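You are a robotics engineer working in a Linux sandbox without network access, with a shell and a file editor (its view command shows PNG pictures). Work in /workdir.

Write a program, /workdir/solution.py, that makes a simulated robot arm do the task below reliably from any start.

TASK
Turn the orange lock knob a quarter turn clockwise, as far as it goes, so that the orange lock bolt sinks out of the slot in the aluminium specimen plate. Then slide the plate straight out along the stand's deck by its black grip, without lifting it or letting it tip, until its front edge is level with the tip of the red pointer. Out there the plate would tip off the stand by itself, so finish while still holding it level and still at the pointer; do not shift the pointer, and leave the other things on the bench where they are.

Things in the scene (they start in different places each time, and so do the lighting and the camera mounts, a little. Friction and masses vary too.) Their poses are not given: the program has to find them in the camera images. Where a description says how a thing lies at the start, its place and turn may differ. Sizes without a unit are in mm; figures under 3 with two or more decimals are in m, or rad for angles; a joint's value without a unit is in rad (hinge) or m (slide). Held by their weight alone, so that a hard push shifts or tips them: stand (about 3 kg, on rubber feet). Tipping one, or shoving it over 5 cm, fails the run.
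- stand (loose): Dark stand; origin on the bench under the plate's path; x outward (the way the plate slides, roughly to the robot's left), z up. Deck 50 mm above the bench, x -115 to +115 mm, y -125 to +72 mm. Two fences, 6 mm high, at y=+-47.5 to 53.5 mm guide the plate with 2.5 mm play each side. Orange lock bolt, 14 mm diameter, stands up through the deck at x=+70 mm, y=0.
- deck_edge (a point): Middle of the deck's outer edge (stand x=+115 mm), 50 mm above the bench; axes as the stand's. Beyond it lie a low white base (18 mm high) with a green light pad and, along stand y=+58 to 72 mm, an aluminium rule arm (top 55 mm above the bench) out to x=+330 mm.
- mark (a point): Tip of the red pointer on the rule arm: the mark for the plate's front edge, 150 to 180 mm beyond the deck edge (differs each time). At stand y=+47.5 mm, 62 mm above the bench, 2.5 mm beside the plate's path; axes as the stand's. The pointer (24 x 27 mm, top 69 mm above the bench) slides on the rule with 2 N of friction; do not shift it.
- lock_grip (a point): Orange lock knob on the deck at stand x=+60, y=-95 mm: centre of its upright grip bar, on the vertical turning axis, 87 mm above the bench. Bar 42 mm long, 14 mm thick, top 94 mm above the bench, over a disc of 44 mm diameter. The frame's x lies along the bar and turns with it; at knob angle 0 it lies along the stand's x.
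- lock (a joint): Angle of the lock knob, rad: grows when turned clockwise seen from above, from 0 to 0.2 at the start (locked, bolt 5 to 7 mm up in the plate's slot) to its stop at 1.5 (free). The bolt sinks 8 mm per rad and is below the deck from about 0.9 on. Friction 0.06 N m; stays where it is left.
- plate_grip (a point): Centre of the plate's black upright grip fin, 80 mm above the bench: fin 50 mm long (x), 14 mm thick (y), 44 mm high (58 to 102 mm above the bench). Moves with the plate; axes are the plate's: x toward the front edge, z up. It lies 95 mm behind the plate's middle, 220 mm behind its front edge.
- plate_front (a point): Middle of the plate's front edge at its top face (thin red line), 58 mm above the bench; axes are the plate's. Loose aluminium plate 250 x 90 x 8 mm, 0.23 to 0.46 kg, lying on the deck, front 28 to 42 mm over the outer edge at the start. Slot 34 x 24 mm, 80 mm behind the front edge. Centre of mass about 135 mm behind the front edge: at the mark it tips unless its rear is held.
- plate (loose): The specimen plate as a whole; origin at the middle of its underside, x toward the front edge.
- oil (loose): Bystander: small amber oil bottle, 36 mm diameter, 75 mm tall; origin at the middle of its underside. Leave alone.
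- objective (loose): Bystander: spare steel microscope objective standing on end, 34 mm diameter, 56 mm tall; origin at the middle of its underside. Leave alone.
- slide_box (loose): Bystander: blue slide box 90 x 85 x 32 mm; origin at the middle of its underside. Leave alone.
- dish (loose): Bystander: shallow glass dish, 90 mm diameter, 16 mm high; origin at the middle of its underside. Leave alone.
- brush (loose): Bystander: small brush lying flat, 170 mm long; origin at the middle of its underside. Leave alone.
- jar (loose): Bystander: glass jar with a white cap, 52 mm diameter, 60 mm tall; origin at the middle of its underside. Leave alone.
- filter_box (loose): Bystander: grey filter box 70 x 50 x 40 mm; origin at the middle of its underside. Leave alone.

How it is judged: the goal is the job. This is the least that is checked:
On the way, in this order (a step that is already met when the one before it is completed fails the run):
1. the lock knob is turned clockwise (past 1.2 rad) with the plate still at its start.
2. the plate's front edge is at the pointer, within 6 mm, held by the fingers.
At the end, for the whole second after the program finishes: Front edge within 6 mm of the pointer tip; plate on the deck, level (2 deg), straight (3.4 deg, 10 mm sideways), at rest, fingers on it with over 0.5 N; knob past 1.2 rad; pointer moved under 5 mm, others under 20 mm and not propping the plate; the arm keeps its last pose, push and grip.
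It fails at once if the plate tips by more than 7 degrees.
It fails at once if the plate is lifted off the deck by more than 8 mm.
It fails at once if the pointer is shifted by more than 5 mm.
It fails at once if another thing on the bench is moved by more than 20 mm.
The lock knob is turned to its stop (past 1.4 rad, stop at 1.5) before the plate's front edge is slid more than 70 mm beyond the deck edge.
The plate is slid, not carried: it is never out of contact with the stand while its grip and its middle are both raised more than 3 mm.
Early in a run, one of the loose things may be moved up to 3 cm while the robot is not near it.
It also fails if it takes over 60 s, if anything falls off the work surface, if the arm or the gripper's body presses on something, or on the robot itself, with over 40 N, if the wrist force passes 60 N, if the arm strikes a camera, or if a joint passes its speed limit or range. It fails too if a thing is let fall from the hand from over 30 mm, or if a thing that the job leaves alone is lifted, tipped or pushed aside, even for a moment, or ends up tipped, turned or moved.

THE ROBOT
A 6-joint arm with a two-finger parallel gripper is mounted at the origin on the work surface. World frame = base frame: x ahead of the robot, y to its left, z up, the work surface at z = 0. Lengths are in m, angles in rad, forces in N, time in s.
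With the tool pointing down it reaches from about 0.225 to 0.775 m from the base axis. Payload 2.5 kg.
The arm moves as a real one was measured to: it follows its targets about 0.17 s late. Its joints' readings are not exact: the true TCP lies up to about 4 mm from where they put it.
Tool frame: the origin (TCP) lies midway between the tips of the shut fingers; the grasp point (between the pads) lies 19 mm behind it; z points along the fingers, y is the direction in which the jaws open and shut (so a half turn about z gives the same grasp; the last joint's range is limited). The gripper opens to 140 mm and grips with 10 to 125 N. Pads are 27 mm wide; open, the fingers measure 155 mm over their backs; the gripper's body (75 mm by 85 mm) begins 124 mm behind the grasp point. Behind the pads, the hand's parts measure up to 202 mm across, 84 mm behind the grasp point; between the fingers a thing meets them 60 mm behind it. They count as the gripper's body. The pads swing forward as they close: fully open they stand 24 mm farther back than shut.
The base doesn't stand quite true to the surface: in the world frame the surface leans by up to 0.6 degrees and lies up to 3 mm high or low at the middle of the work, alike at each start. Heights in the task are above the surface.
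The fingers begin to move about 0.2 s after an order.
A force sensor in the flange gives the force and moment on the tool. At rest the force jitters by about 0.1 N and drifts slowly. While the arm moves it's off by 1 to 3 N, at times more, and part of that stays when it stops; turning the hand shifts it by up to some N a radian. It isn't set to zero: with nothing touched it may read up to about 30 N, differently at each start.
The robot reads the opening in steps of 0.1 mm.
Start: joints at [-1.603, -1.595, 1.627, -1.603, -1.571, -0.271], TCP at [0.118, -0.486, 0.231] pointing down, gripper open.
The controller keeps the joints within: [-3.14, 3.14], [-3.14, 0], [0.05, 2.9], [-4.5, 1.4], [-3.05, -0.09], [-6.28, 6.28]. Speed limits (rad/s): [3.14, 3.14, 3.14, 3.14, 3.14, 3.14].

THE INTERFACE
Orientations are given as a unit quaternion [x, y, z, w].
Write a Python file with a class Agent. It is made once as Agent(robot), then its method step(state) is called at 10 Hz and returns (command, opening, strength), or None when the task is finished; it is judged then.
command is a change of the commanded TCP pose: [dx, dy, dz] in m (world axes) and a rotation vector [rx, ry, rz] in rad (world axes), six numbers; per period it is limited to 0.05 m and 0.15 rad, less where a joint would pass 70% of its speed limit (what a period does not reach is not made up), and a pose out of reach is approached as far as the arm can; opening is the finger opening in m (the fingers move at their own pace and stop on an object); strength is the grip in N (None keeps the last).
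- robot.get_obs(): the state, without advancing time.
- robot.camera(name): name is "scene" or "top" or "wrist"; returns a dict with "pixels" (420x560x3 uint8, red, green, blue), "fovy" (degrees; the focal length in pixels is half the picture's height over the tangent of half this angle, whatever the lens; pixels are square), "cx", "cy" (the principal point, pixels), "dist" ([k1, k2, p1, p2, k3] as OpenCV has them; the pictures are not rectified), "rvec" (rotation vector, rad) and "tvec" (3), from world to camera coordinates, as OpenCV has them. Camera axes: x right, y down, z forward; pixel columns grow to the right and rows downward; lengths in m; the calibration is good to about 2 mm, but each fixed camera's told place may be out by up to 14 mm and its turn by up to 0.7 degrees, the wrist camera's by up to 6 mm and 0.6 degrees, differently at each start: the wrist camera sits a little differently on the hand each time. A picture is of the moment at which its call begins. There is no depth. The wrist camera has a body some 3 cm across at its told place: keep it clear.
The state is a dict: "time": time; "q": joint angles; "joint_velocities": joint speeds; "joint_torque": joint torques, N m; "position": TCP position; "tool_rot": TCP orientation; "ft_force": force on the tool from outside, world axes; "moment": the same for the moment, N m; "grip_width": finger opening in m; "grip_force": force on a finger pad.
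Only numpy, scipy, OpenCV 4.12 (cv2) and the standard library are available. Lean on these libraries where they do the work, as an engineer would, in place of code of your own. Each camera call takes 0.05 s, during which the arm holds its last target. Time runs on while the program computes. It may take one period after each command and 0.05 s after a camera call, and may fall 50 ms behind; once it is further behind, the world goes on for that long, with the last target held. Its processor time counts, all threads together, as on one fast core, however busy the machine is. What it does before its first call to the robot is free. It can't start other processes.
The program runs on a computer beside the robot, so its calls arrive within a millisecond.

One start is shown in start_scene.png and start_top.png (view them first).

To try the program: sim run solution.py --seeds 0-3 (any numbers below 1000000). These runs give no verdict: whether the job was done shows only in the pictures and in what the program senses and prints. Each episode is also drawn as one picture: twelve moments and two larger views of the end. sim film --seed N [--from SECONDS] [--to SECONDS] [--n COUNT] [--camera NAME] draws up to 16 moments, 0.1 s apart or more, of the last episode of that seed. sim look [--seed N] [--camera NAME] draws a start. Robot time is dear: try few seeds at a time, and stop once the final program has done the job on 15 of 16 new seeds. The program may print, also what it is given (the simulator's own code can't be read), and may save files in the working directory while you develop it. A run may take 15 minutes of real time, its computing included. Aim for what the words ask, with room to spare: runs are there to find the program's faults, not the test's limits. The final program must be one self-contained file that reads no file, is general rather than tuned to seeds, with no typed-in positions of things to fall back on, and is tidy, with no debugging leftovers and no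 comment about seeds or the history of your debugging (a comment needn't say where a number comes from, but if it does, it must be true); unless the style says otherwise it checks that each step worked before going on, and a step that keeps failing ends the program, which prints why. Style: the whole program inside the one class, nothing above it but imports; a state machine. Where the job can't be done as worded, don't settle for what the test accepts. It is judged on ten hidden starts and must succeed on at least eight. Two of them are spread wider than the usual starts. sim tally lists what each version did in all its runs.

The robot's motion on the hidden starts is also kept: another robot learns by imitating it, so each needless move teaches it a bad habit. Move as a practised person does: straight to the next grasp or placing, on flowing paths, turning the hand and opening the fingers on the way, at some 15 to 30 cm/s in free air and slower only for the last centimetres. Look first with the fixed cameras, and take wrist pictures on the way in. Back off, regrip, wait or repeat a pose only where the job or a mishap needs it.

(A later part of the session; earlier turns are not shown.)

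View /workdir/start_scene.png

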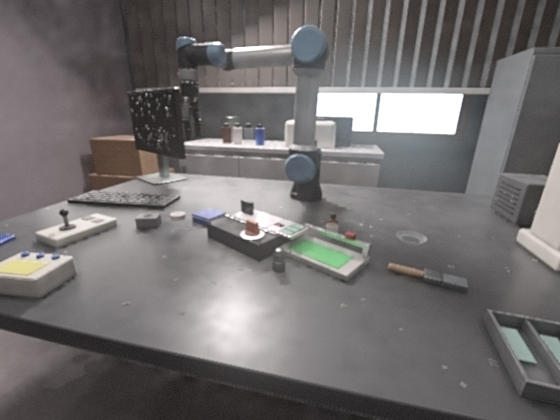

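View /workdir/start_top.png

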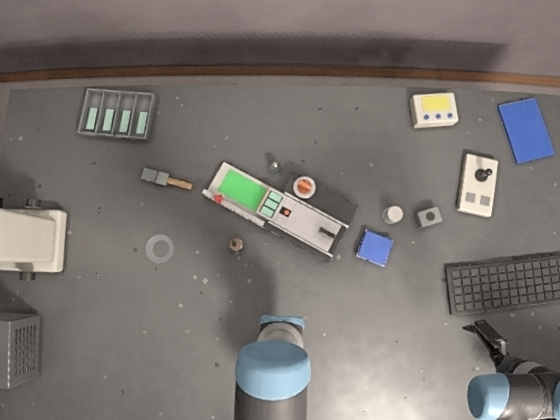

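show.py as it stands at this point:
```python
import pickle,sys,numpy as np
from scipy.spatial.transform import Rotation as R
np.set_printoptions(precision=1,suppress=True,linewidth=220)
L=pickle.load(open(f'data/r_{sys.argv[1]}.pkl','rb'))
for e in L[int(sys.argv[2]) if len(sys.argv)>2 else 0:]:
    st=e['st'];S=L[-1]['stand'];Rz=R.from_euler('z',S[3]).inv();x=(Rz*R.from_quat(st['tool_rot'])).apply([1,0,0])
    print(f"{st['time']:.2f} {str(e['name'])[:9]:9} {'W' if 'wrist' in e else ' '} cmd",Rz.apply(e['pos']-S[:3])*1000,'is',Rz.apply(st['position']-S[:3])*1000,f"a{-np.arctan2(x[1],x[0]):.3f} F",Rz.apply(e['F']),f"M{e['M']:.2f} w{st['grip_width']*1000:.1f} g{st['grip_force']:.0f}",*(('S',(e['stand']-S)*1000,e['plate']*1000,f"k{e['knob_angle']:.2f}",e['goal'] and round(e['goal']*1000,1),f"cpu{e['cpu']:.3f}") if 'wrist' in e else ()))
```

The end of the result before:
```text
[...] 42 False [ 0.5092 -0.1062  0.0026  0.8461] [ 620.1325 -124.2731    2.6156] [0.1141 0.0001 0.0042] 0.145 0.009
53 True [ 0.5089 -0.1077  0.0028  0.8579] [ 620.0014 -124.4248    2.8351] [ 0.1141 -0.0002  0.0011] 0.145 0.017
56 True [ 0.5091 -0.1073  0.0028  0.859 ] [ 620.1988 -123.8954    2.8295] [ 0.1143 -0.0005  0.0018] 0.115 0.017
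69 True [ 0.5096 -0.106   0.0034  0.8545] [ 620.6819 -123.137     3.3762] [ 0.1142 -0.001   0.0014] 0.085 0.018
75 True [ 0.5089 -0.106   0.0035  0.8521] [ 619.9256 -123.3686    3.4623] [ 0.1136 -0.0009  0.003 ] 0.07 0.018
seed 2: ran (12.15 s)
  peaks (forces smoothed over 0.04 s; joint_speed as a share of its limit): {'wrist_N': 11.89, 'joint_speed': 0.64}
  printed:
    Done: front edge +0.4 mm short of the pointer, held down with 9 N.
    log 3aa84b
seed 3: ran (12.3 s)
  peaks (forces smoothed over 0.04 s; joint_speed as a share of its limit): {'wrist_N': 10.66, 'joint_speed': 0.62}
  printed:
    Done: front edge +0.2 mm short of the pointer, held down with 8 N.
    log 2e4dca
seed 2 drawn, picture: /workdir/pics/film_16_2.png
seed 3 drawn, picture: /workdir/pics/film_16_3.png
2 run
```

```bash
cd /workdir; python3 show.py 3aa84b; python3 show.py 2e4dca 28; python3 - <<'E'
import pickle,cv2,numpy as np
I=[]
for h in ('3aa84b','2e4dca'):
    e=pickle.load(open(f'/workdir/data/r_{h}.pkl','rb'))[-1]['end']
    I.append(np.hstack([e['wrist']['pixels'],cv2.resize(e['wrist']['pixels'][0:105,160:300],(560,420),interpolation=cv2.INTER_CUBIC),cv2.resize(e['top']['pixels'][120:225,200:340],(560,420),interpolation=cv2.INTER_CUBIC)]))
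cv2.imwrite('/workdir/pics/W.png',np.vstack(I)[...,::-1])
E
```

View /workdir/pics/film_16_2.png

View /workdir/pics/W.png

```text
0.00 reach_kno W cmd [-540.6   45.4  227.8] is [-543.8   46.2  227.8] a2.184 F [0. 0. 0.] M0.00 w140.0 g0 S [ 8.4  1.3 -3.4 -6.8] [118.   0.   0.] k0.10 None cpu0.019
0.20 reach_kno   cmd [-531.2   43.1  227.8] is [-543.5   46.1  227.8] a2.183 F [0. 0. 0.] M0.00 w140.0 g0
0.30 reach_kno   cmd [-516.1   39.5  227.8] is [-541.2   45.5  227.8] a2.175 F [0. 0. 0.] M0.00 w140.0 g0
0.40 reach_kno W cmd [-496.    34.6  227.8] is [-534.6   43.9  227.7] a2.152 F [0. 0. 0.] M0.00 w140.0 g0 S [ 8.4  1.3 -3.4 -6.8] [118.   0.   0.] k0.10 None cpu0.012
0.55 reach_kno   cmd [-472.2   28.9  227.8] is [-519.2   40.1  227.8] a2.100 F [0. 0. 0.] M0.00 w140.0 g0
0.65 reach_kno   cmd [-445.8   22.5  227.8] is [-504.5   36.4  227.8] a2.050 F [0. 0. 0.] M0.00 w140.0 g0
0.75 reach_kno   cmd [-418.4   15.9  227.8] is [-484.    31.3  227.8] a1.980 F [0. 0. 0.] M0.00 w140.0 g0
0.85 reach_kno   cmd [-390.8    9.3  227.8] is [-459.9   25.2  227.8] a1.898 F [0. 0. 0.] M0.00 w117.7 g0
0.95 reach_kno   cmd [-363.2    2.6  227.8] is [-433.6   18.8  227.9] a1.808 F [0. 0. 0.] M0.00 w92.6 g0
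1.05 reach_kno   cmd [-335.6   -4.1  227.8] is [-406.5   12.1  227.9] a1.716 F [0. 0. 0.] M0.00 w67.7 g0
1.15 reach_kno   cmd [-308.   -10.7  227.8] is [-379.1    5.5  227.9] a1.622 F [0. 0. 0.] M0.00 w46.5 g0
1.25 reach_kno   cmd [-280.4  -17.4  227.8] is [-351.6   -1.1  227.9] a1.528 F [0. 0. 0.] M0.00 w46.0 g0
1.35 reach_kno   cmd [-252.8  -24.   227.8] is [-324.    -7.8  227.9] a1.434 F [0. 0. 0.] M0.00 w46.0 g0
1.45 reach_kno   cmd [-225.2  -30.7  227.8] is [-296.5  -14.4  227.9] a1.340 F [0. 0. 0.] M0.00 w46.0 g0
1.55 reach_kno   cmd [-197.6  -37.3  226.2] is [-269.   -21.1  227.9] a1.246 F [0. 0. 0.] M0.00 w46.0 g0
1.65 reach_kno   cmd [-170.   -44.   221.4] is [-241.4  -27.7  227.8] a1.152 F [0. 0. 0.] M0.00 w46.0 g0
1.75 reach_kno   cmd [-142.4  -50.7  214. ] is [-213.9  -34.4  226.7] a1.058 F [0. 0. 0.] M0.00 w46.0 g0
1.85 reach_kno W cmd [-115.5  -56.6  205. ] is [-186.3  -41.1  223.3] a0.964 F [0. 0. 0.] M0.00 w46.0 g0 S [ 0.3 -1.   0.1 11.8] [115.   -0.6   1. ] k0.10 None cpu0.021
2.00 reach_kno   cmd [-88.6 -62.5 195.2] is [-150.9  -49.2  215.7] a0.844 F [0. 0. 0.] M0.00 w46.0 g0
2.10 reach_kno W cmd [-61.7 -68.3 185.3] is [-128.8  -54.4  209.1] a0.765 F [0. 0. 0.] M0.00 w46.0 g0 S [ 0.1 -0.3 -0.6  9.5] [114.7  -0.5  -0. ] k0.12 None cpu0.018
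2.25 reach_kno   cmd [-34.9 -74.1 175.3] is [-96.4 -61.3 197.9] a0.651 F [0. 0. 0.] M0.00 w46.0 g0
2.35 reach_kno W cmd [ -9.2 -79.5 165.4] is [-74.8 -66.2 190.2] a0.574 F [0. 0. 0.] M0.00 w46.0 g0 S [-0.2  0.  -0.7  7.7] [114.6  -0.4   1.5] k0.12 None cpu0.018
2.50 reach_kno   cmd [ 14.1 -84.5 155.5] is [-42.7 -72.9 178.2] a0.463 F [0. 0. 0.] M0.00 w46.0 g0
2.60 reach_kno W cmd [ 33.5 -88.5 145.5] is [-22.  -77.5 170.4] a0.391 F [0. 0. 0.] M0.00 w46.0 g0 S [-0.5  0.4 -0.8  5.9] [114.3  -0.3   2. ] k0.13 None cpu0.020
2.75 reach_kno   cmd [ 48.2 -91.5 135.6] is [  6.8 -83.3 158.3] a0.293 F [0. 0. 0.] M0.00 w46.0 g0
2.85 reach_kno W cmd [ 57.1 -93.2 125.7] is [ 23.3 -86.8 150.5] a0.240 F [0. 0. 0.] M0.00 w46.0 g0 S [-0.9  0.5 -0.6  4. ] [114.1  -0.3   2.7] k0.15 None cpu0.019
3.00 reach_kno   cmd [ 60.2 -93.7 115.8] is [ 43.  -90.6 138.4] a0.180 F [0. 0. 0.] M0.00 w46.0 g0
3.10 reach_kno W cmd [ 59.7 -93.5 105.8] is [ 51.6 -92.3 130.4] a0.159 F [0. 0. 0.] M0.00 w46.0 g0 S [-1.4  0.5 -0.7  2.2] [114.1  -0.2   3.7] k0.13 None cpu0.017
3.25 reach_kno   cmd [ 59.7 -93.5  96. ] is [ 58.3 -93.3 118.4] a0.144 F [-0.8 -0.3  0.7] M-0.01 w46.0 g0
3.35 reach_kno W cmd [ 59.5 -93.4  87.1] is [ 59.4 -93.6 110.6] a0.135 F [-0.4 -1.2  1.1] M0.01 w46.0 g0 S [-1.6  0.6 -0.2  1.1] [113.9  -0.3   3.2] k0.15 None cpu0.018
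3.50 reach_kno   cmd [ 59.5 -93.4  80. ] is [ 59.6 -93.5  98.7] a0.131 F [-1.  -0.3  1. ] M-0.02 w46.0 g0
3.60 reach_kno W cmd [ 59.2 -93.3  75.2] is [ 59.6 -93.5  91.6] a0.137 F [-0.6 -0.2  1.3] M-0.01 w46.0 g0 S [-1.8  0.5 -0.4  0.3] [114.   -0.2   2.7] k0.15 None cpu0.021
3.75 reach_kno   cmd [ 59.2 -93.3  73.6] is [ 59.4 -93.4  82.3] a0.143 F [-0.9  0.9  1.1] M-0.02 w46.0 g0
3.85 grip_knob   cmd [ 59.2 -93.3  73.6] is [ 59.3 -93.4  78.1] a0.144 F [0. 0. 0.] M0.00 w46.0 g0
3.95 grip_knob   cmd [ 59.2 -93.3  73.6] is [ 59.3 -93.3  75.2] a0.144 F [0. 0. 0.] M0.00 w46.0 g0
4.05 grip_knob   cmd [ 59.2 -93.3  73.6] is [ 59.2 -93.3  74.1] a0.145 F [0. 0. 0.] M0.00 w46.0 g0
4.15 grip_knob   cmd [ 59.2 -93.3  73.6] is [ 59.2 -93.3  73.7] a0.145 F [0.2 0.5 0.2] M0.00 w23.7 g0
4.25 turn_knob   cmd [ 59.2 -93.3  73.6] is [ 59.2 -93.4  73.7] a0.145 F [-0.3  1.4  1.9] M0.04 w12.9 g23
4.35 turn_knob   cmd [ 59.2 -93.3  73.6] is [ 59.2 -93.4  73.7] a0.149 F [-0.   1.3  2.2] M0.05 w12.9 g23
4.45 turn_knob   cmd [ 59.2 -93.3  73.6] is [ 59.2 -93.4  73.7] a0.178 F [0.8 1.5 2.3] M0.07 w12.9 g23
4.55 turn_knob   cmd [ 59.2 -93.3  73.6] is [ 59.2 -93.4  73.7] a0.246 F [0.  0.8 1.9] M0.07 w12.9 g23
4.65 turn_knob   cmd [ 59.2 -93.3  73.6] is [ 59.2 -93.5  73.7] a0.353 F [-0.7 -0.9  1.5] M0.07 w12.9 g23
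4.75 turn_knob   cmd [ 59.2 -93.3  73.6] is [ 59.2 -93.6  73.7] a0.480 F [-0.  -0.8  0.6] M0.07 w12.9 g23
4.85 turn_knob   cmd [ 59.2 -93.3  73.6] is [ 59.1 -93.6  73.8] a0.616 F [ 0.1 -1.8  0. ] M0.09 w12.9 g23
4.95 turn_knob   cmd [ 59.2 -93.3  73.6] is [ 59.1 -93.7  73.8] a0.755 F [-0.8 -2.2 -0.3] M0.09 w12.9 g23
5.05 turn_knob   cmd [ 59.2 -93.3  73.6] is [ 59.  -93.8  73.8] a0.895 F [-1.8 -2.6 -0.2] M0.09 w12.9 g22
5.15 turn_knob   cmd [ 59.2 -93.4  73.6] is [ 58.9 -93.8  73.8] a1.035 F [-2.5 -3.9 -0.2] M0.10 w12.9 g22
5.25 turn_knob   cmd [ 59.2 -93.4  73.6] is [ 58.9 -93.9  73.8] a1.171 F [-1.7 -4.1 -0.1] M0.08 w12.9 g22
5.35 turn_knob   cmd [ 59.1 -93.4  73.6] is [ 58.8 -93.9  73.8] a1.289 F [-2.8 -3.5  0.2] M0.07 w12.9 g22
5.45 turn_knob   cmd [ 59.1 -93.5  73.6] is [ 58.7 -94.   73.8] a1.382 F [-3.1 -4.4 -0.3] M0.10 w12.9 g22
5.55 turn_knob   cmd [ 59.  -93.5  73.6] is [ 58.7 -94.   73.8] a1.446 F [-3.5 -4.   0.3] M0.09 w12.9 g22
5.65 turn_knob   cmd [ 59.  -93.6  73.6] is [ 58.6 -94.   73.8] a1.481 F [-2.8 -3.7  0.1] M0.09 w12.9 g22
5.75 turn_knob   cmd [ 58.9 -93.6  73.6] is [ 58.6 -94.   73.8] a1.501 F [-3.5 -4.3  0.7] M0.15 w12.9 g23
5.85 release_k   cmd [ 58.9 -93.6  73.6] is [ 58.5 -94.   73.8] a1.516 F [-3.8 -4.1  0.9] M0.48 w12.9 g23
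5.95 release_k   cmd [ 58.9 -93.6  73.6] is [ 58.5 -94.1  73.8] a1.527 F [-3.2 -3.   0.8] M0.64 w12.9 g25
6.05 release_k   cmd [ 58.9 -93.6  73.6] is [ 58.5 -94.1  73.8] a1.533 F [-3.3 -2.8  1.1] M0.69 w13.0 g26
6.15 reach_fin   cmd [ 58.9 -93.6  74.9] is [ 58.9 -93.6  73.6] a1.535 F [0. 0. 0.] M0.00 w35.3 g0
6.25 reach_fin   cmd [ 58.9 -93.6  78.4] is [ 58.9 -93.6  73.7] a1.535 F [0. 0. 0.] M0.00 w46.0 g0
6.35 reach_fin   cmd [ 56.8 -92.   83.3] is [ 58.9 -93.6  74.5] a1.536 F [0. 0. 0.] M0.00 w46.0 g0
6.45 reach_fin   cmd [ 50.8 -87.5  88.4] is [ 58.8 -93.4  77. ] a1.533 F [0. 0. 0.] M0.00 w46.0 g0
6.55 reach_fin   cmd [ 42.  -80.8  93.5] is [ 57.3 -92.4  80.9] a1.515 F [0. 0. 0.] M0.00 w46.0 g0
6.65 reach_fin   cmd [ 31.9 -73.1  98.6] is [ 53.2 -89.3  85.6] a1.465 F [0. 0. 0.] M0.00 w46.0 g0
6.75 reach_fin   cmd [ 21.7 -65.4 103.7] is [ 46.1 -84.1  90.7] a1.384 F [0. 0. 0.] M0.00 w46.0 g0
6.85 reach_fin   cmd [ 11.4 -57.6 108.8] is [ 37.  -77.3  95.8] a1.281 F [0. 0. 0.] M0.00 w46.0 g0
6.95 reach_fin   cmd [  1.2 -49.9 113.8] is [ 27.  -69.8 100.9] a1.169 F [0. 0. 0.] M0.00 w46.0 g0
7.05 reach_fin   cmd [ -9.  -42.1 118.7] is [ 16.8 -62.  105.9] a1.052 F [0. 0. 0.] M0.00 w46.0 g0
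7.15 reach_fin   cmd [-19.3 -34.3 122.3] is [  6.4 -54.1 110.9] a0.934 F [0. 0. 0.] M0.00 w46.0 g0
7.25 reach_fin   cmd [-29.5 -26.6 123.6] is [ -3.9 -46.2 115.6] a0.815 F [0. 0. 0.] M0.00 w46.0 g0
7.35 reach_fin   cmd [-39.8 -18.8 120.7] is [-14.1 -38.4 119.4] a0.693 F [0. 0. 0.] M0.00 w46.0 g0
7.45 reach_fin   cmd [-49.9 -11.2 113.8] is [-24.4 -30.6 121.3] a0.569 F [0. 0. 0.] M0.00 w46.0 g0
7.55 reach_fin   cmd [-58.7  -4.5 106.2] is [-34.6 -22.8 120.2] a0.442 F [0. 0. 0.] M0.00 w46.0 g0
7.65 reach_fin W cmd [-64.   -0.7  98.6] is [-44.6 -15.3 115.7] a0.312 F [-0.9 -0.  -1.1] M0.01 w46.0 g0 S [-0.6  0.4 -0.2  0.5] [114.2  -0.1   3.5] k1.50 None cpu0.019
7.80 reach_fin   cmd [-65.9   0.7  91.1] is [-56.1  -6.8 107.6] a0.157 F [-0.7  0.9 -0.6] M0.01 w46.0 g0
7.90 reach_fin W cmd [-65.4  -0.   83.5] is [-61.   -3.2 101.8] a0.082 F [-2.4  0.9 -1.3] M-0.01 w46.0 g0 S [0. 0. 0. 0.] [114.6  -0.2   4. ] k1.50 None cpu0.021
8.05 reach_fin   cmd [-65.4  -0.   76.8] is [-64.9  -0.3  93. ] a0.019 F [-0.1  0.9 -0.3] M0.00 w46.0 g0
8.15 reach_fin   cmd [-65.4  -0.   74. ] is [-65.4  -0.1  87.1] a0.006 F [-0.9  0.  -0.6] M-0.02 w46.0 g0
8.25 grip_fin    cmd [-65.4  -0.   74. ] is [-65.5  -0.   80.9] a0.002 F [0. 0. 0.] M0.00 w46.0 g0
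8.35 grip_fin    cmd [-65.4  -0.   74. ] is [-65.5   0.   76.7] a0.001 F [0. 0. 0.] M0.00 w46.0 g0
8.45 grip_fin    cmd [-65.4  -0.   74. ] is [-65.4   0.1  74.8] a0.000 F [0. 0. 0.] M0.00 w46.0 g0
8.55 grip_fin    cmd [-65.4  -0.   74. ] is [-65.4   0.   74.2] a0.000 F [-0.2  0.3  0. ] M-0.00 w23.7 g0
8.65 slide       cmd [-62.4  -0.   74. ] is [-65.4  -0.2  74.3] a-0.000 F [-1.   1.   4.6] M0.17 w12.7 g41
8.75 slide       cmd [-56.4  -0.   73.9] is [-65.2  -0.2  74.3] a-0.000 F [-2.7  1.   5. ] M0.19 w12.7 g42
8.85 slide       cmd [-47.4  -0.   73.9] is [-63.4  -0.4  74.3] a-0.000 F [-3.1  0.8  5.6] M0.04 w12.7 g42
8.95 slide       cmd [-35.4  -0.   73.8] is [-58.9  -0.5  74.3] a-0.000 F [-3.5  1.2  5.4] M0.01 w12.7 g42
9.05 slide       cmd [-22.4  -0.   73.8] is [-51.6  -0.6  74.3] a-0.000 F [-4.3  0.6  7.7] M0.01 w12.7 g42
9.15 slide       cmd [-9.4  0.  73.8] is [-41.5  -0.8  74.4] a-0.001 F [-4.7 -0.4  8.3] M0.00 w12.7 g42
9.25 slide       cmd [ 3.6 -0.  73.9] is [-29.5  -0.9  74.4] a-0.001 F [-3.4  0.7  9.5] M0.02 w12.7 g42
9.35 slide       cmd [16.6 -0.  73.9] is [-16.9  -1.   74.5] a-0.001 F [-3.3  0.8 11.8] M0.02 w12.7 g42
9.45 slide       cmd [28.3  0.  74. ] is [-4.  -1.  74.6] a-0.001 F [-4.4  0.8 11.6] M-0.02 w12.7 g42
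9.55 slide       cmd [38.7 -0.  74.1] is [ 8.9 -1.  74.7] a-0.001 F [-3.9  0.9 10.9] M-0.01 w12.7 g42
9.65 slide       cmd [47.6  0.  74.1] is [21.1 -0.9 74.7] a-0.001 F [-4.  -0.4 11.3] M-0.00 w12.7 g42
9.75 slide     W cmd [54.9  0.  74.2] is [32.2 -0.9 74.8] a-0.001 F [-4.   0.5 10.8] M-0.01 w12.7 g42 S [0. 0. 0. 0.] [114.6  -0.2   4. ] k1.50 70.3 cpu0.013
9.90 slide     W cmd [60.9  0.  74.2] is [44.7 -0.8 75. ] a-0.002 F [-4.6  0.7 10.4] M0.01 w12.7 g42 S [0. 0. 0. 0.] [114.6  -0.2   4. ] k1.50 70.5 cpu0.009
10.05 slide     W cmd [65.4  0.  74.3] is [53.  -0.8 75. ] a-0.001 F [-4.2  0.8 11.6] M0.01 w12.7 g42 S [0. 0. 0. 0.] [114.6  -0.2   4. ] k1.50 70.6 cpu0.014
10.20 slide     W cmd [68.8  0.  74.4] is [59.4 -0.7 75.1] a-0.001 F [-4.7  0.8 10.7] M-0.01 w12.7 g42 S [0. 0. 0. 0.] [114.6  -0.2   4. ] k1.50 71.1 cpu0.016
10.35 slide     W cmd [70.3  0.  74.4] is [64.3 -0.7 75.1] a-0.001 F [-4.2  1.1  9.8] M0.01 w12.7 g42 S [0. 0. 0. 0.] [114.6  -0.2   4. ] k1.50 70.4 cpu0.017
10.50 slide     W cmd [70.   0.  74.4] is [67.9 -0.7 75.2] a-0.001 F [-4.3  1.1  9.6] M-0.01 w12.7 g42 S [0. 0. 0. 0.] [114.6  -0.2   4. ] k1.50 70.0 cpu0.014
10.65 None      W cmd [70.   0.  74.4] is [69.8 -0.7 75.2] a-0.001 F [-3.7  0.6  9.2] M-0.01 w12.7 g42 S [0. 0. 0. 0.] [114.6  -0.2   4. ] k1.50 70.1 cpu0.016
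3.20 reach_kno   cmd [ 60.1 -93.7 115.5] is [ 43.7 -87.  137.7] a0.181 F [0. 0. 0.] M0.00 w46.0 g0
3.30 reach_kno W cmd [ 60.1 -93.6 105.8] is [ 51.9 -90.4 129.9] a0.154 F [0. 0. 0.] M0.00 w46.0 g0 S [-1.2  0.5  0.2  1.1] [118.1  -1.1  -2.5] k0.07 None cpu0.018
3.45 reach_kno   cmd [ 60.1 -93.6  96.2] is [ 58.3 -92.9 118.1] a0.129 F [-0.1  0.9  0.3] M-0.01 w46.0 g0
3.55 reach_kno W cmd [ 60.  -93.6  87.3] is [ 59.6 -93.5 110.4] a0.097 F [0.7 1.8 0.9] M0.01 w46.0 g0 S [-1.3  0.5 -0.   0.5] [118.1  -0.9  -3.4] k0.06 None cpu0.021
3.70 reach_kno   cmd [ 60.  -93.6  80.2] is [ 60.  -93.6  98.9] a0.073 F [-0.2  0.7 -0. ] M-0.01 w46.0 g0
3.80 reach_kno W cmd [ 59.9 -93.6  75.4] is [ 60.  -93.7  91.8] a0.063 F [0.7 0.4 0.1] M0.00 w46.0 g0 S [-1.3  0.4 -0.2  0.9] [118.1  -1.1  -3.7] k0.06 None cpu0.019
3.95 reach_kno   cmd [ 59.9 -93.6  73.8] is [ 60.  -93.6  82.5] a0.056 F [0.6 0.2 0.1] M0.01 w46.0 g0
4.05 grip_knob   cmd [ 59.9 -93.6  73.8] is [ 60.  -93.6  78.3] a0.055 F [0. 0. 0.] M0.00 w46.0 g0
4.15 grip_knob   cmd [ 59.9 -93.6  73.8] is [ 59.9 -93.5  75.4] a0.054 F [0. 0. 0.] M0.00 w46.0 g0
4.25 grip_knob   cmd [ 59.9 -93.6  73.8] is [ 59.9 -93.5  74.3] a0.054 F [0. 0. 0.] M0.00 w46.0 g0
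4.35 grip_knob   cmd [ 59.9 -93.6  73.8] is [ 59.9 -93.6  73.9] a0.054 F [-0.7  0.3 -0.2] M0.02 w23.7 g0
4.45 turn_knob   cmd [ 59.9 -93.6  73.8] is [ 60.  -93.9  74. ] a0.054 F [-0.2 -2.2  0.5] M-0.02 w12.9 g24
4.55 turn_knob   cmd [ 59.9 -93.6  73.8] is [ 60.  -93.9  74. ] a0.058 F [-0.1 -2.   0.7] M0.08 w12.9 g24
4.65 turn_knob   cmd [ 59.9 -93.6  73.8] is [ 60.  -93.9  74. ] a0.088 F [ 0.6 -2.   0.5] M0.09 w12.9 g24
4.75 turn_knob   cmd [ 60.  -93.6  73.8] is [ 60. -94.  74.] a0.155 F [ 0.4 -3.4 -0.1] M0.10 w12.9 g24
4.85 turn_knob   cmd [ 60.  -93.6  73.8] is [ 60. -94.  74.] a0.262 F [ 0.9 -2.9 -1.3] M0.09 w12.9 g24
4.95 turn_knob   cmd [ 60.  -93.6  73.8] is [ 60.  -94.1  74. ] a0.390 F [-0.1 -2.8 -0.8] M0.08 w12.9 g24
5.05 turn_knob   cmd [ 60.  -93.7  73.8] is [ 60.  -94.2  74. ] a0.526 F [ 0.3 -5.4 -1.3] M0.10 w12.9 g24
5.15 turn_knob   cmd [ 60.  -93.7  73.8] is [ 59.9 -94.2  74. ] a0.665 F [ 0.2 -5.2 -1.4] M0.10 w12.9 g24
5.25 turn_knob   cmd [ 60.  -93.8  73.8] is [ 59.9 -94.3  74. ] a0.804 F [-0.6 -5.7 -1. ] M0.11 w12.9 g24
5.35 turn_knob   cmd [ 60.  -93.9  73.8] is [ 59.9 -94.4  74.1] a0.944 F [ 0.2 -6.1 -1.3] M0.10 w12.9 g24
5.45 turn_knob   cmd [ 60.1 -93.9  73.8] is [ 59.8 -94.4  74. ] a1.083 F [-0.5 -6.4 -0.3] M0.10 w12.9 g24
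5.55 turn_knob   cmd [ 60.1 -94.   73.8] is [ 59.8 -94.5  74.1] a1.213 F [-1.  -6.2 -1.3] M0.11 w12.9 g24
5.65 turn_knob   cmd [ 60.1 -94.1  73.8] is [ 59.7 -94.5  74. ] a1.323 F [-0.7 -5.5 -0.2] M0.10 w12.9 g24
5.75 turn_knob   cmd [ 60.1 -94.1  73.8] is [ 59.7 -94.6  74. ] a1.406 F [-1.2 -5.1  0.4] M0.10 w12.9 g24
5.85 turn_knob   cmd [ 60.  -94.2  73.8] is [ 59.6 -94.6  74. ] a1.461 F [-1.8 -4.3 -0.4] M0.10 w12.9 g24
5.95 turn_knob   cmd [ 60.  -94.2  73.8] is [ 59.6 -94.6  74. ] a1.491 F [-1.9 -4.2 -0.2] M0.10 w12.9 g24
6.05 release_k   cmd [ 60.  -94.2  73.8] is [ 59.6 -94.7  74. ] a1.509 F [-1.6 -3.6  0. ] M0.38 w12.9 g24
6.15 release_k   cmd [ 60.  -94.2  73.8] is [ 59.6 -94.7  74. ] a1.521 F [-1.7 -3.7 -0.2] M0.68 w12.9 g24
6.25 release_k   cmd [ 60.  -94.2  73.8] is [ 59.5 -94.7  74. ] a1.527 F [-2.6 -3.8  0.5] M0.77 w12.9 g25
6.35 reach_fin   cmd [ 60.  -94.2  75.1] is [ 60.  -94.2  73.8] a1.530 F [0. 0. 0.] M0.00 w35.2 g0
6.45 reach_fin   cmd [ 60.  -94.2  78.6] is [ 60.  -94.2  73.9] a1.530 F [0. 0. 0.] M0.00 w46.0 g0
6.55 reach_fin   cmd [ 58.  -92.6  83.5] is [ 60.  -94.1  74.8] a1.530 F [0. 0. 0.] M0.00 w46.0 g0
6.65 reach_fin   cmd [ 52.2 -88.   88.6] is [ 59.9 -94.   77.2] a1.528 F [0. 0. 0.] M0.00 w46.0 g0
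6.75 reach_fin   cmd [ 43.6 -81.4  93.7] is [ 58.5 -92.9  81.1] a1.510 F [0. 0. 0.] M0.00 w46.0 g0
6.85 reach_fin   cmd [ 33.8 -73.7  98.8] is [ 54.4 -89.8  85.8] a1.460 F [0. 0. 0.] M0.00 w46.0 g0
6.95 reach_fin   cmd [ 23.9 -65.9 103.9] is [ 47.5 -84.6  90.8] a1.379 F [0. 0. 0.] M0.00 w46.0 g0
7.05 reach_fin   cmd [ 13.9 -58.1 109. ] is [ 38.7 -77.7  95.9] a1.276 F [0. 0. 0.] M0.00 w46.0 g0
7.15 reach_fin   cmd [  4.  -50.3 114.1] is [ 29.  -70.2 101. ] a1.164 F [0. 0. 0.] M0.00 w46.0 g0
7.25 reach_fin   cmd [ -6.  -42.5 118.9] is [ 19.1 -62.3 106. ] a1.048 F [0. 0. 0.] M0.00 w46.0 g0
7.35 reach_fin   cmd [-15.9 -34.8 122.5] is [  9.2 -54.4 110.9] a0.931 F [0. 0. 0.] M0.00 w46.0 g0
7.45 reach_fin   cmd [-25.8 -27.  123.8] is [ -0.8 -46.6 115.6] a0.812 F [0. 0. 0.] M0.00 w46.0 g0
7.55 reach_fin   cmd [-35.8 -19.2 120.9] is [-10.7 -38.7 119.4] a0.690 F [0. 0. 0.] M0.00 w46.0 g0
7.65 reach_fin   cmd [-45.6 -11.5 114.1] is [-20.6 -31.  121.5] a0.567 F [0. 0. 0.] M0.00 w46.0 g0
7.75 reach_fin   cmd [-54.1  -4.8 106.4] is [-30.6 -23.3 120.5] a0.440 F [0. 0. 0.] M0.00 w46.0 g0
7.85 reach_fin W cmd [-59.3  -1.1  98.8] is [-40.3 -15.7 115.9] a0.311 F [-2.1 -0.6  0.7] M-0.01 w46.0 g0 S [-0.1  0.4 -0.   0.3] [118.6  -1.   -3.4] k1.50 None cpu0.015
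8.00 reach_fin   cmd [-61.1   0.2  91.2] is [-51.6  -7.2 107.8] a0.157 F [-1.   0.1 -0. ] M-0.01 w46.0 g0
8.10 reach_fin W cmd [-61.2   0.   83.6] is [-56.4  -3.6 102.1] a0.081 F [-1.1 -0.9 -0.4] M-0.02 w46.0 g0 S [0. 0. 0. 0.] [118.8  -1.1  -3.4] k1.50 None cpu0.016
8.25 reach_fin   cmd [-61.2   0.   76.8] is [-60.2  -0.8  93.2] a0.019 F [-0.6 -0.3 -0.4] M-0.03 w46.0 g0
8.35 reach_fin   cmd [-61.2   0.   74. ] is [-60.9  -0.3  87.2] a0.006 F [-0.8 -1.2  0.1] M-0.02 w46.0 g0
8.45 grip_fin    cmd [-61.2   0.   74. ] is [-61.2  -0.1  81. ] a0.002 F [0. 0. 0.] M0.00 w46.0 g0
8.55 grip_fin    cmd [-61.2   0.   74. ] is [-61.2   0.   76.7] a0.001 F [0. 0. 0.] M0.00 w46.0 g0
8.65 grip_fin    cmd [-61.2   0.   74. ] is [-61.2   0.1  74.8] a0.000 F [0. 0. 0.] M0.00 w46.0 g0
8.75 grip_fin    cmd [-61.2   0.   74. ] is [-61.2   0.   74.2] a0.000 F [ 0.   0.2 -0.1] M0.00 w23.7 g0
8.85 slide       cmd [-58.2  -0.   74. ] is [-61.2  -0.2  74.3] a-0.000 F [-0.7  0.7  3.9] M0.19 w12.7 g42
8.95 slide       cmd [-52.2  -0.   73.9] is [-61.   -0.2  74.3] a-0.000 F [-2.   1.3  5. ] M0.20 w12.7 g42
9.05 slide       cmd [-43.2  -0.   73.8] is [-59.2  -0.3  74.3] a-0.000 F [-2.2  0.8  4.2] M0.03 w12.7 g42
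9.15 slide       cmd [-31.2   0.   73.8] is [-54.7  -0.4  74.3] a-0.000 F [-4.   0.1  6. ] M0.03 w12.7 g42
9.25 slide       cmd [-18.2   0.   73.8] is [-47.4  -0.6  74.3] a-0.000 F [-4.   0.7  7.7] M0.02 w12.7 g43
9.35 slide       cmd [-5.2  0.  73.8] is [-37.3  -0.6  74.3] a-0.000 F [-4.   1.   7.5] M0.04 w12.7 g43
9.45 slide       cmd [ 7.   0.  73.8] is [-25.4  -0.7  74.3] a-0.001 F [-4.6  0.6  9.1] M0.04 w12.7 g43
9.55 slide       cmd [17.9  0.  73.8] is [-12.7  -0.8  74.4] a-0.001 F [-4.1  0.2  9.6] M0.02 w12.7 g43
9.65 slide       cmd [27.3  0.  73.8] is [-0.4 -0.9 74.5] a-0.001 F [-4.2  0.3  9.6] M0.01 w12.7 g43
9.75 slide     W cmd [35.8  0.  73.9] is [11.1 -0.8 74.5] a-0.001 F [-3.5 -0.5 10.6] M-0.00 w12.7 g43 S [0. 0. 0. 0.] [118.8  -1.1  -3.4] k1.50 57.4 cpu0.016
9.90 slide     W cmd [42.8 -0.  74. ] is [24.1 -0.7 74.6] a-0.001 F [-4.4  0.2 10.8] M0.02 w12.7 g43 S [0. 0. 0. 0.] [118.8  -1.1  -3.4] k1.50 56.9 cpu0.015
10.05 slide     W cmd [48.3  0.  74. ] is [33.5 -0.7 74.6] a-0.001 F [-3.5  0.6  9.3] M0.03 w12.7 g43 S [0. 0. 0. 0.] [118.8  -1.1  -3.4] k1.50 56.3 cpu0.014
10.20 slide     W cmd [52.1  0.  74. ] is [40.9 -0.7 74.7] a-0.001 F [-4.4  0.4  9.8] M0.01 w12.7 g43 S [0. 0. 0. 0.] [118.8  -1.1  -3.4] k1.50 55.5 cpu0.015
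10.35 slide     W cmd [54.5 -0.  74. ] is [46.8 -0.7 74.7] a-0.001 F [-4.3  0.5  9.1] M0.04 w12.7 g43 S [0. 0. 0. 0.] [118.8  -1.1  -3.4] k1.50 55.3 cpu0.017
10.50 slide     W cmd [55.2 -0.  74.1] is [51.  -0.6 74.7] a-0.001 F [-4.   1.1 10.1] M0.03 w12.7 g43 S [0. 0. 0. 0.] [118.8  -1.1  -3.4] k1.50 55.2 cpu0.016
10.65 slide     W cmd [55.1 -0.  74.1] is [53.7 -0.6 74.7] a-0.001 F [-3.5  0.8  8.1] M0.02 w12.7 g43 S [0. 0. 0. 0.] [118.8  -1.1  -3.4] k1.50 55.1 cpu0.011
10.80 None      W cmd [55.1 -0.  74.1] is [54.8 -0.6 74.8] a-0.001 F [-3.4  0.2  8.5] M-0.00 w12.7 g43 S [0. 0. 0. 0.] [118.8  -1.1  -3.4] k1.50 55.1 cpu0.012
```

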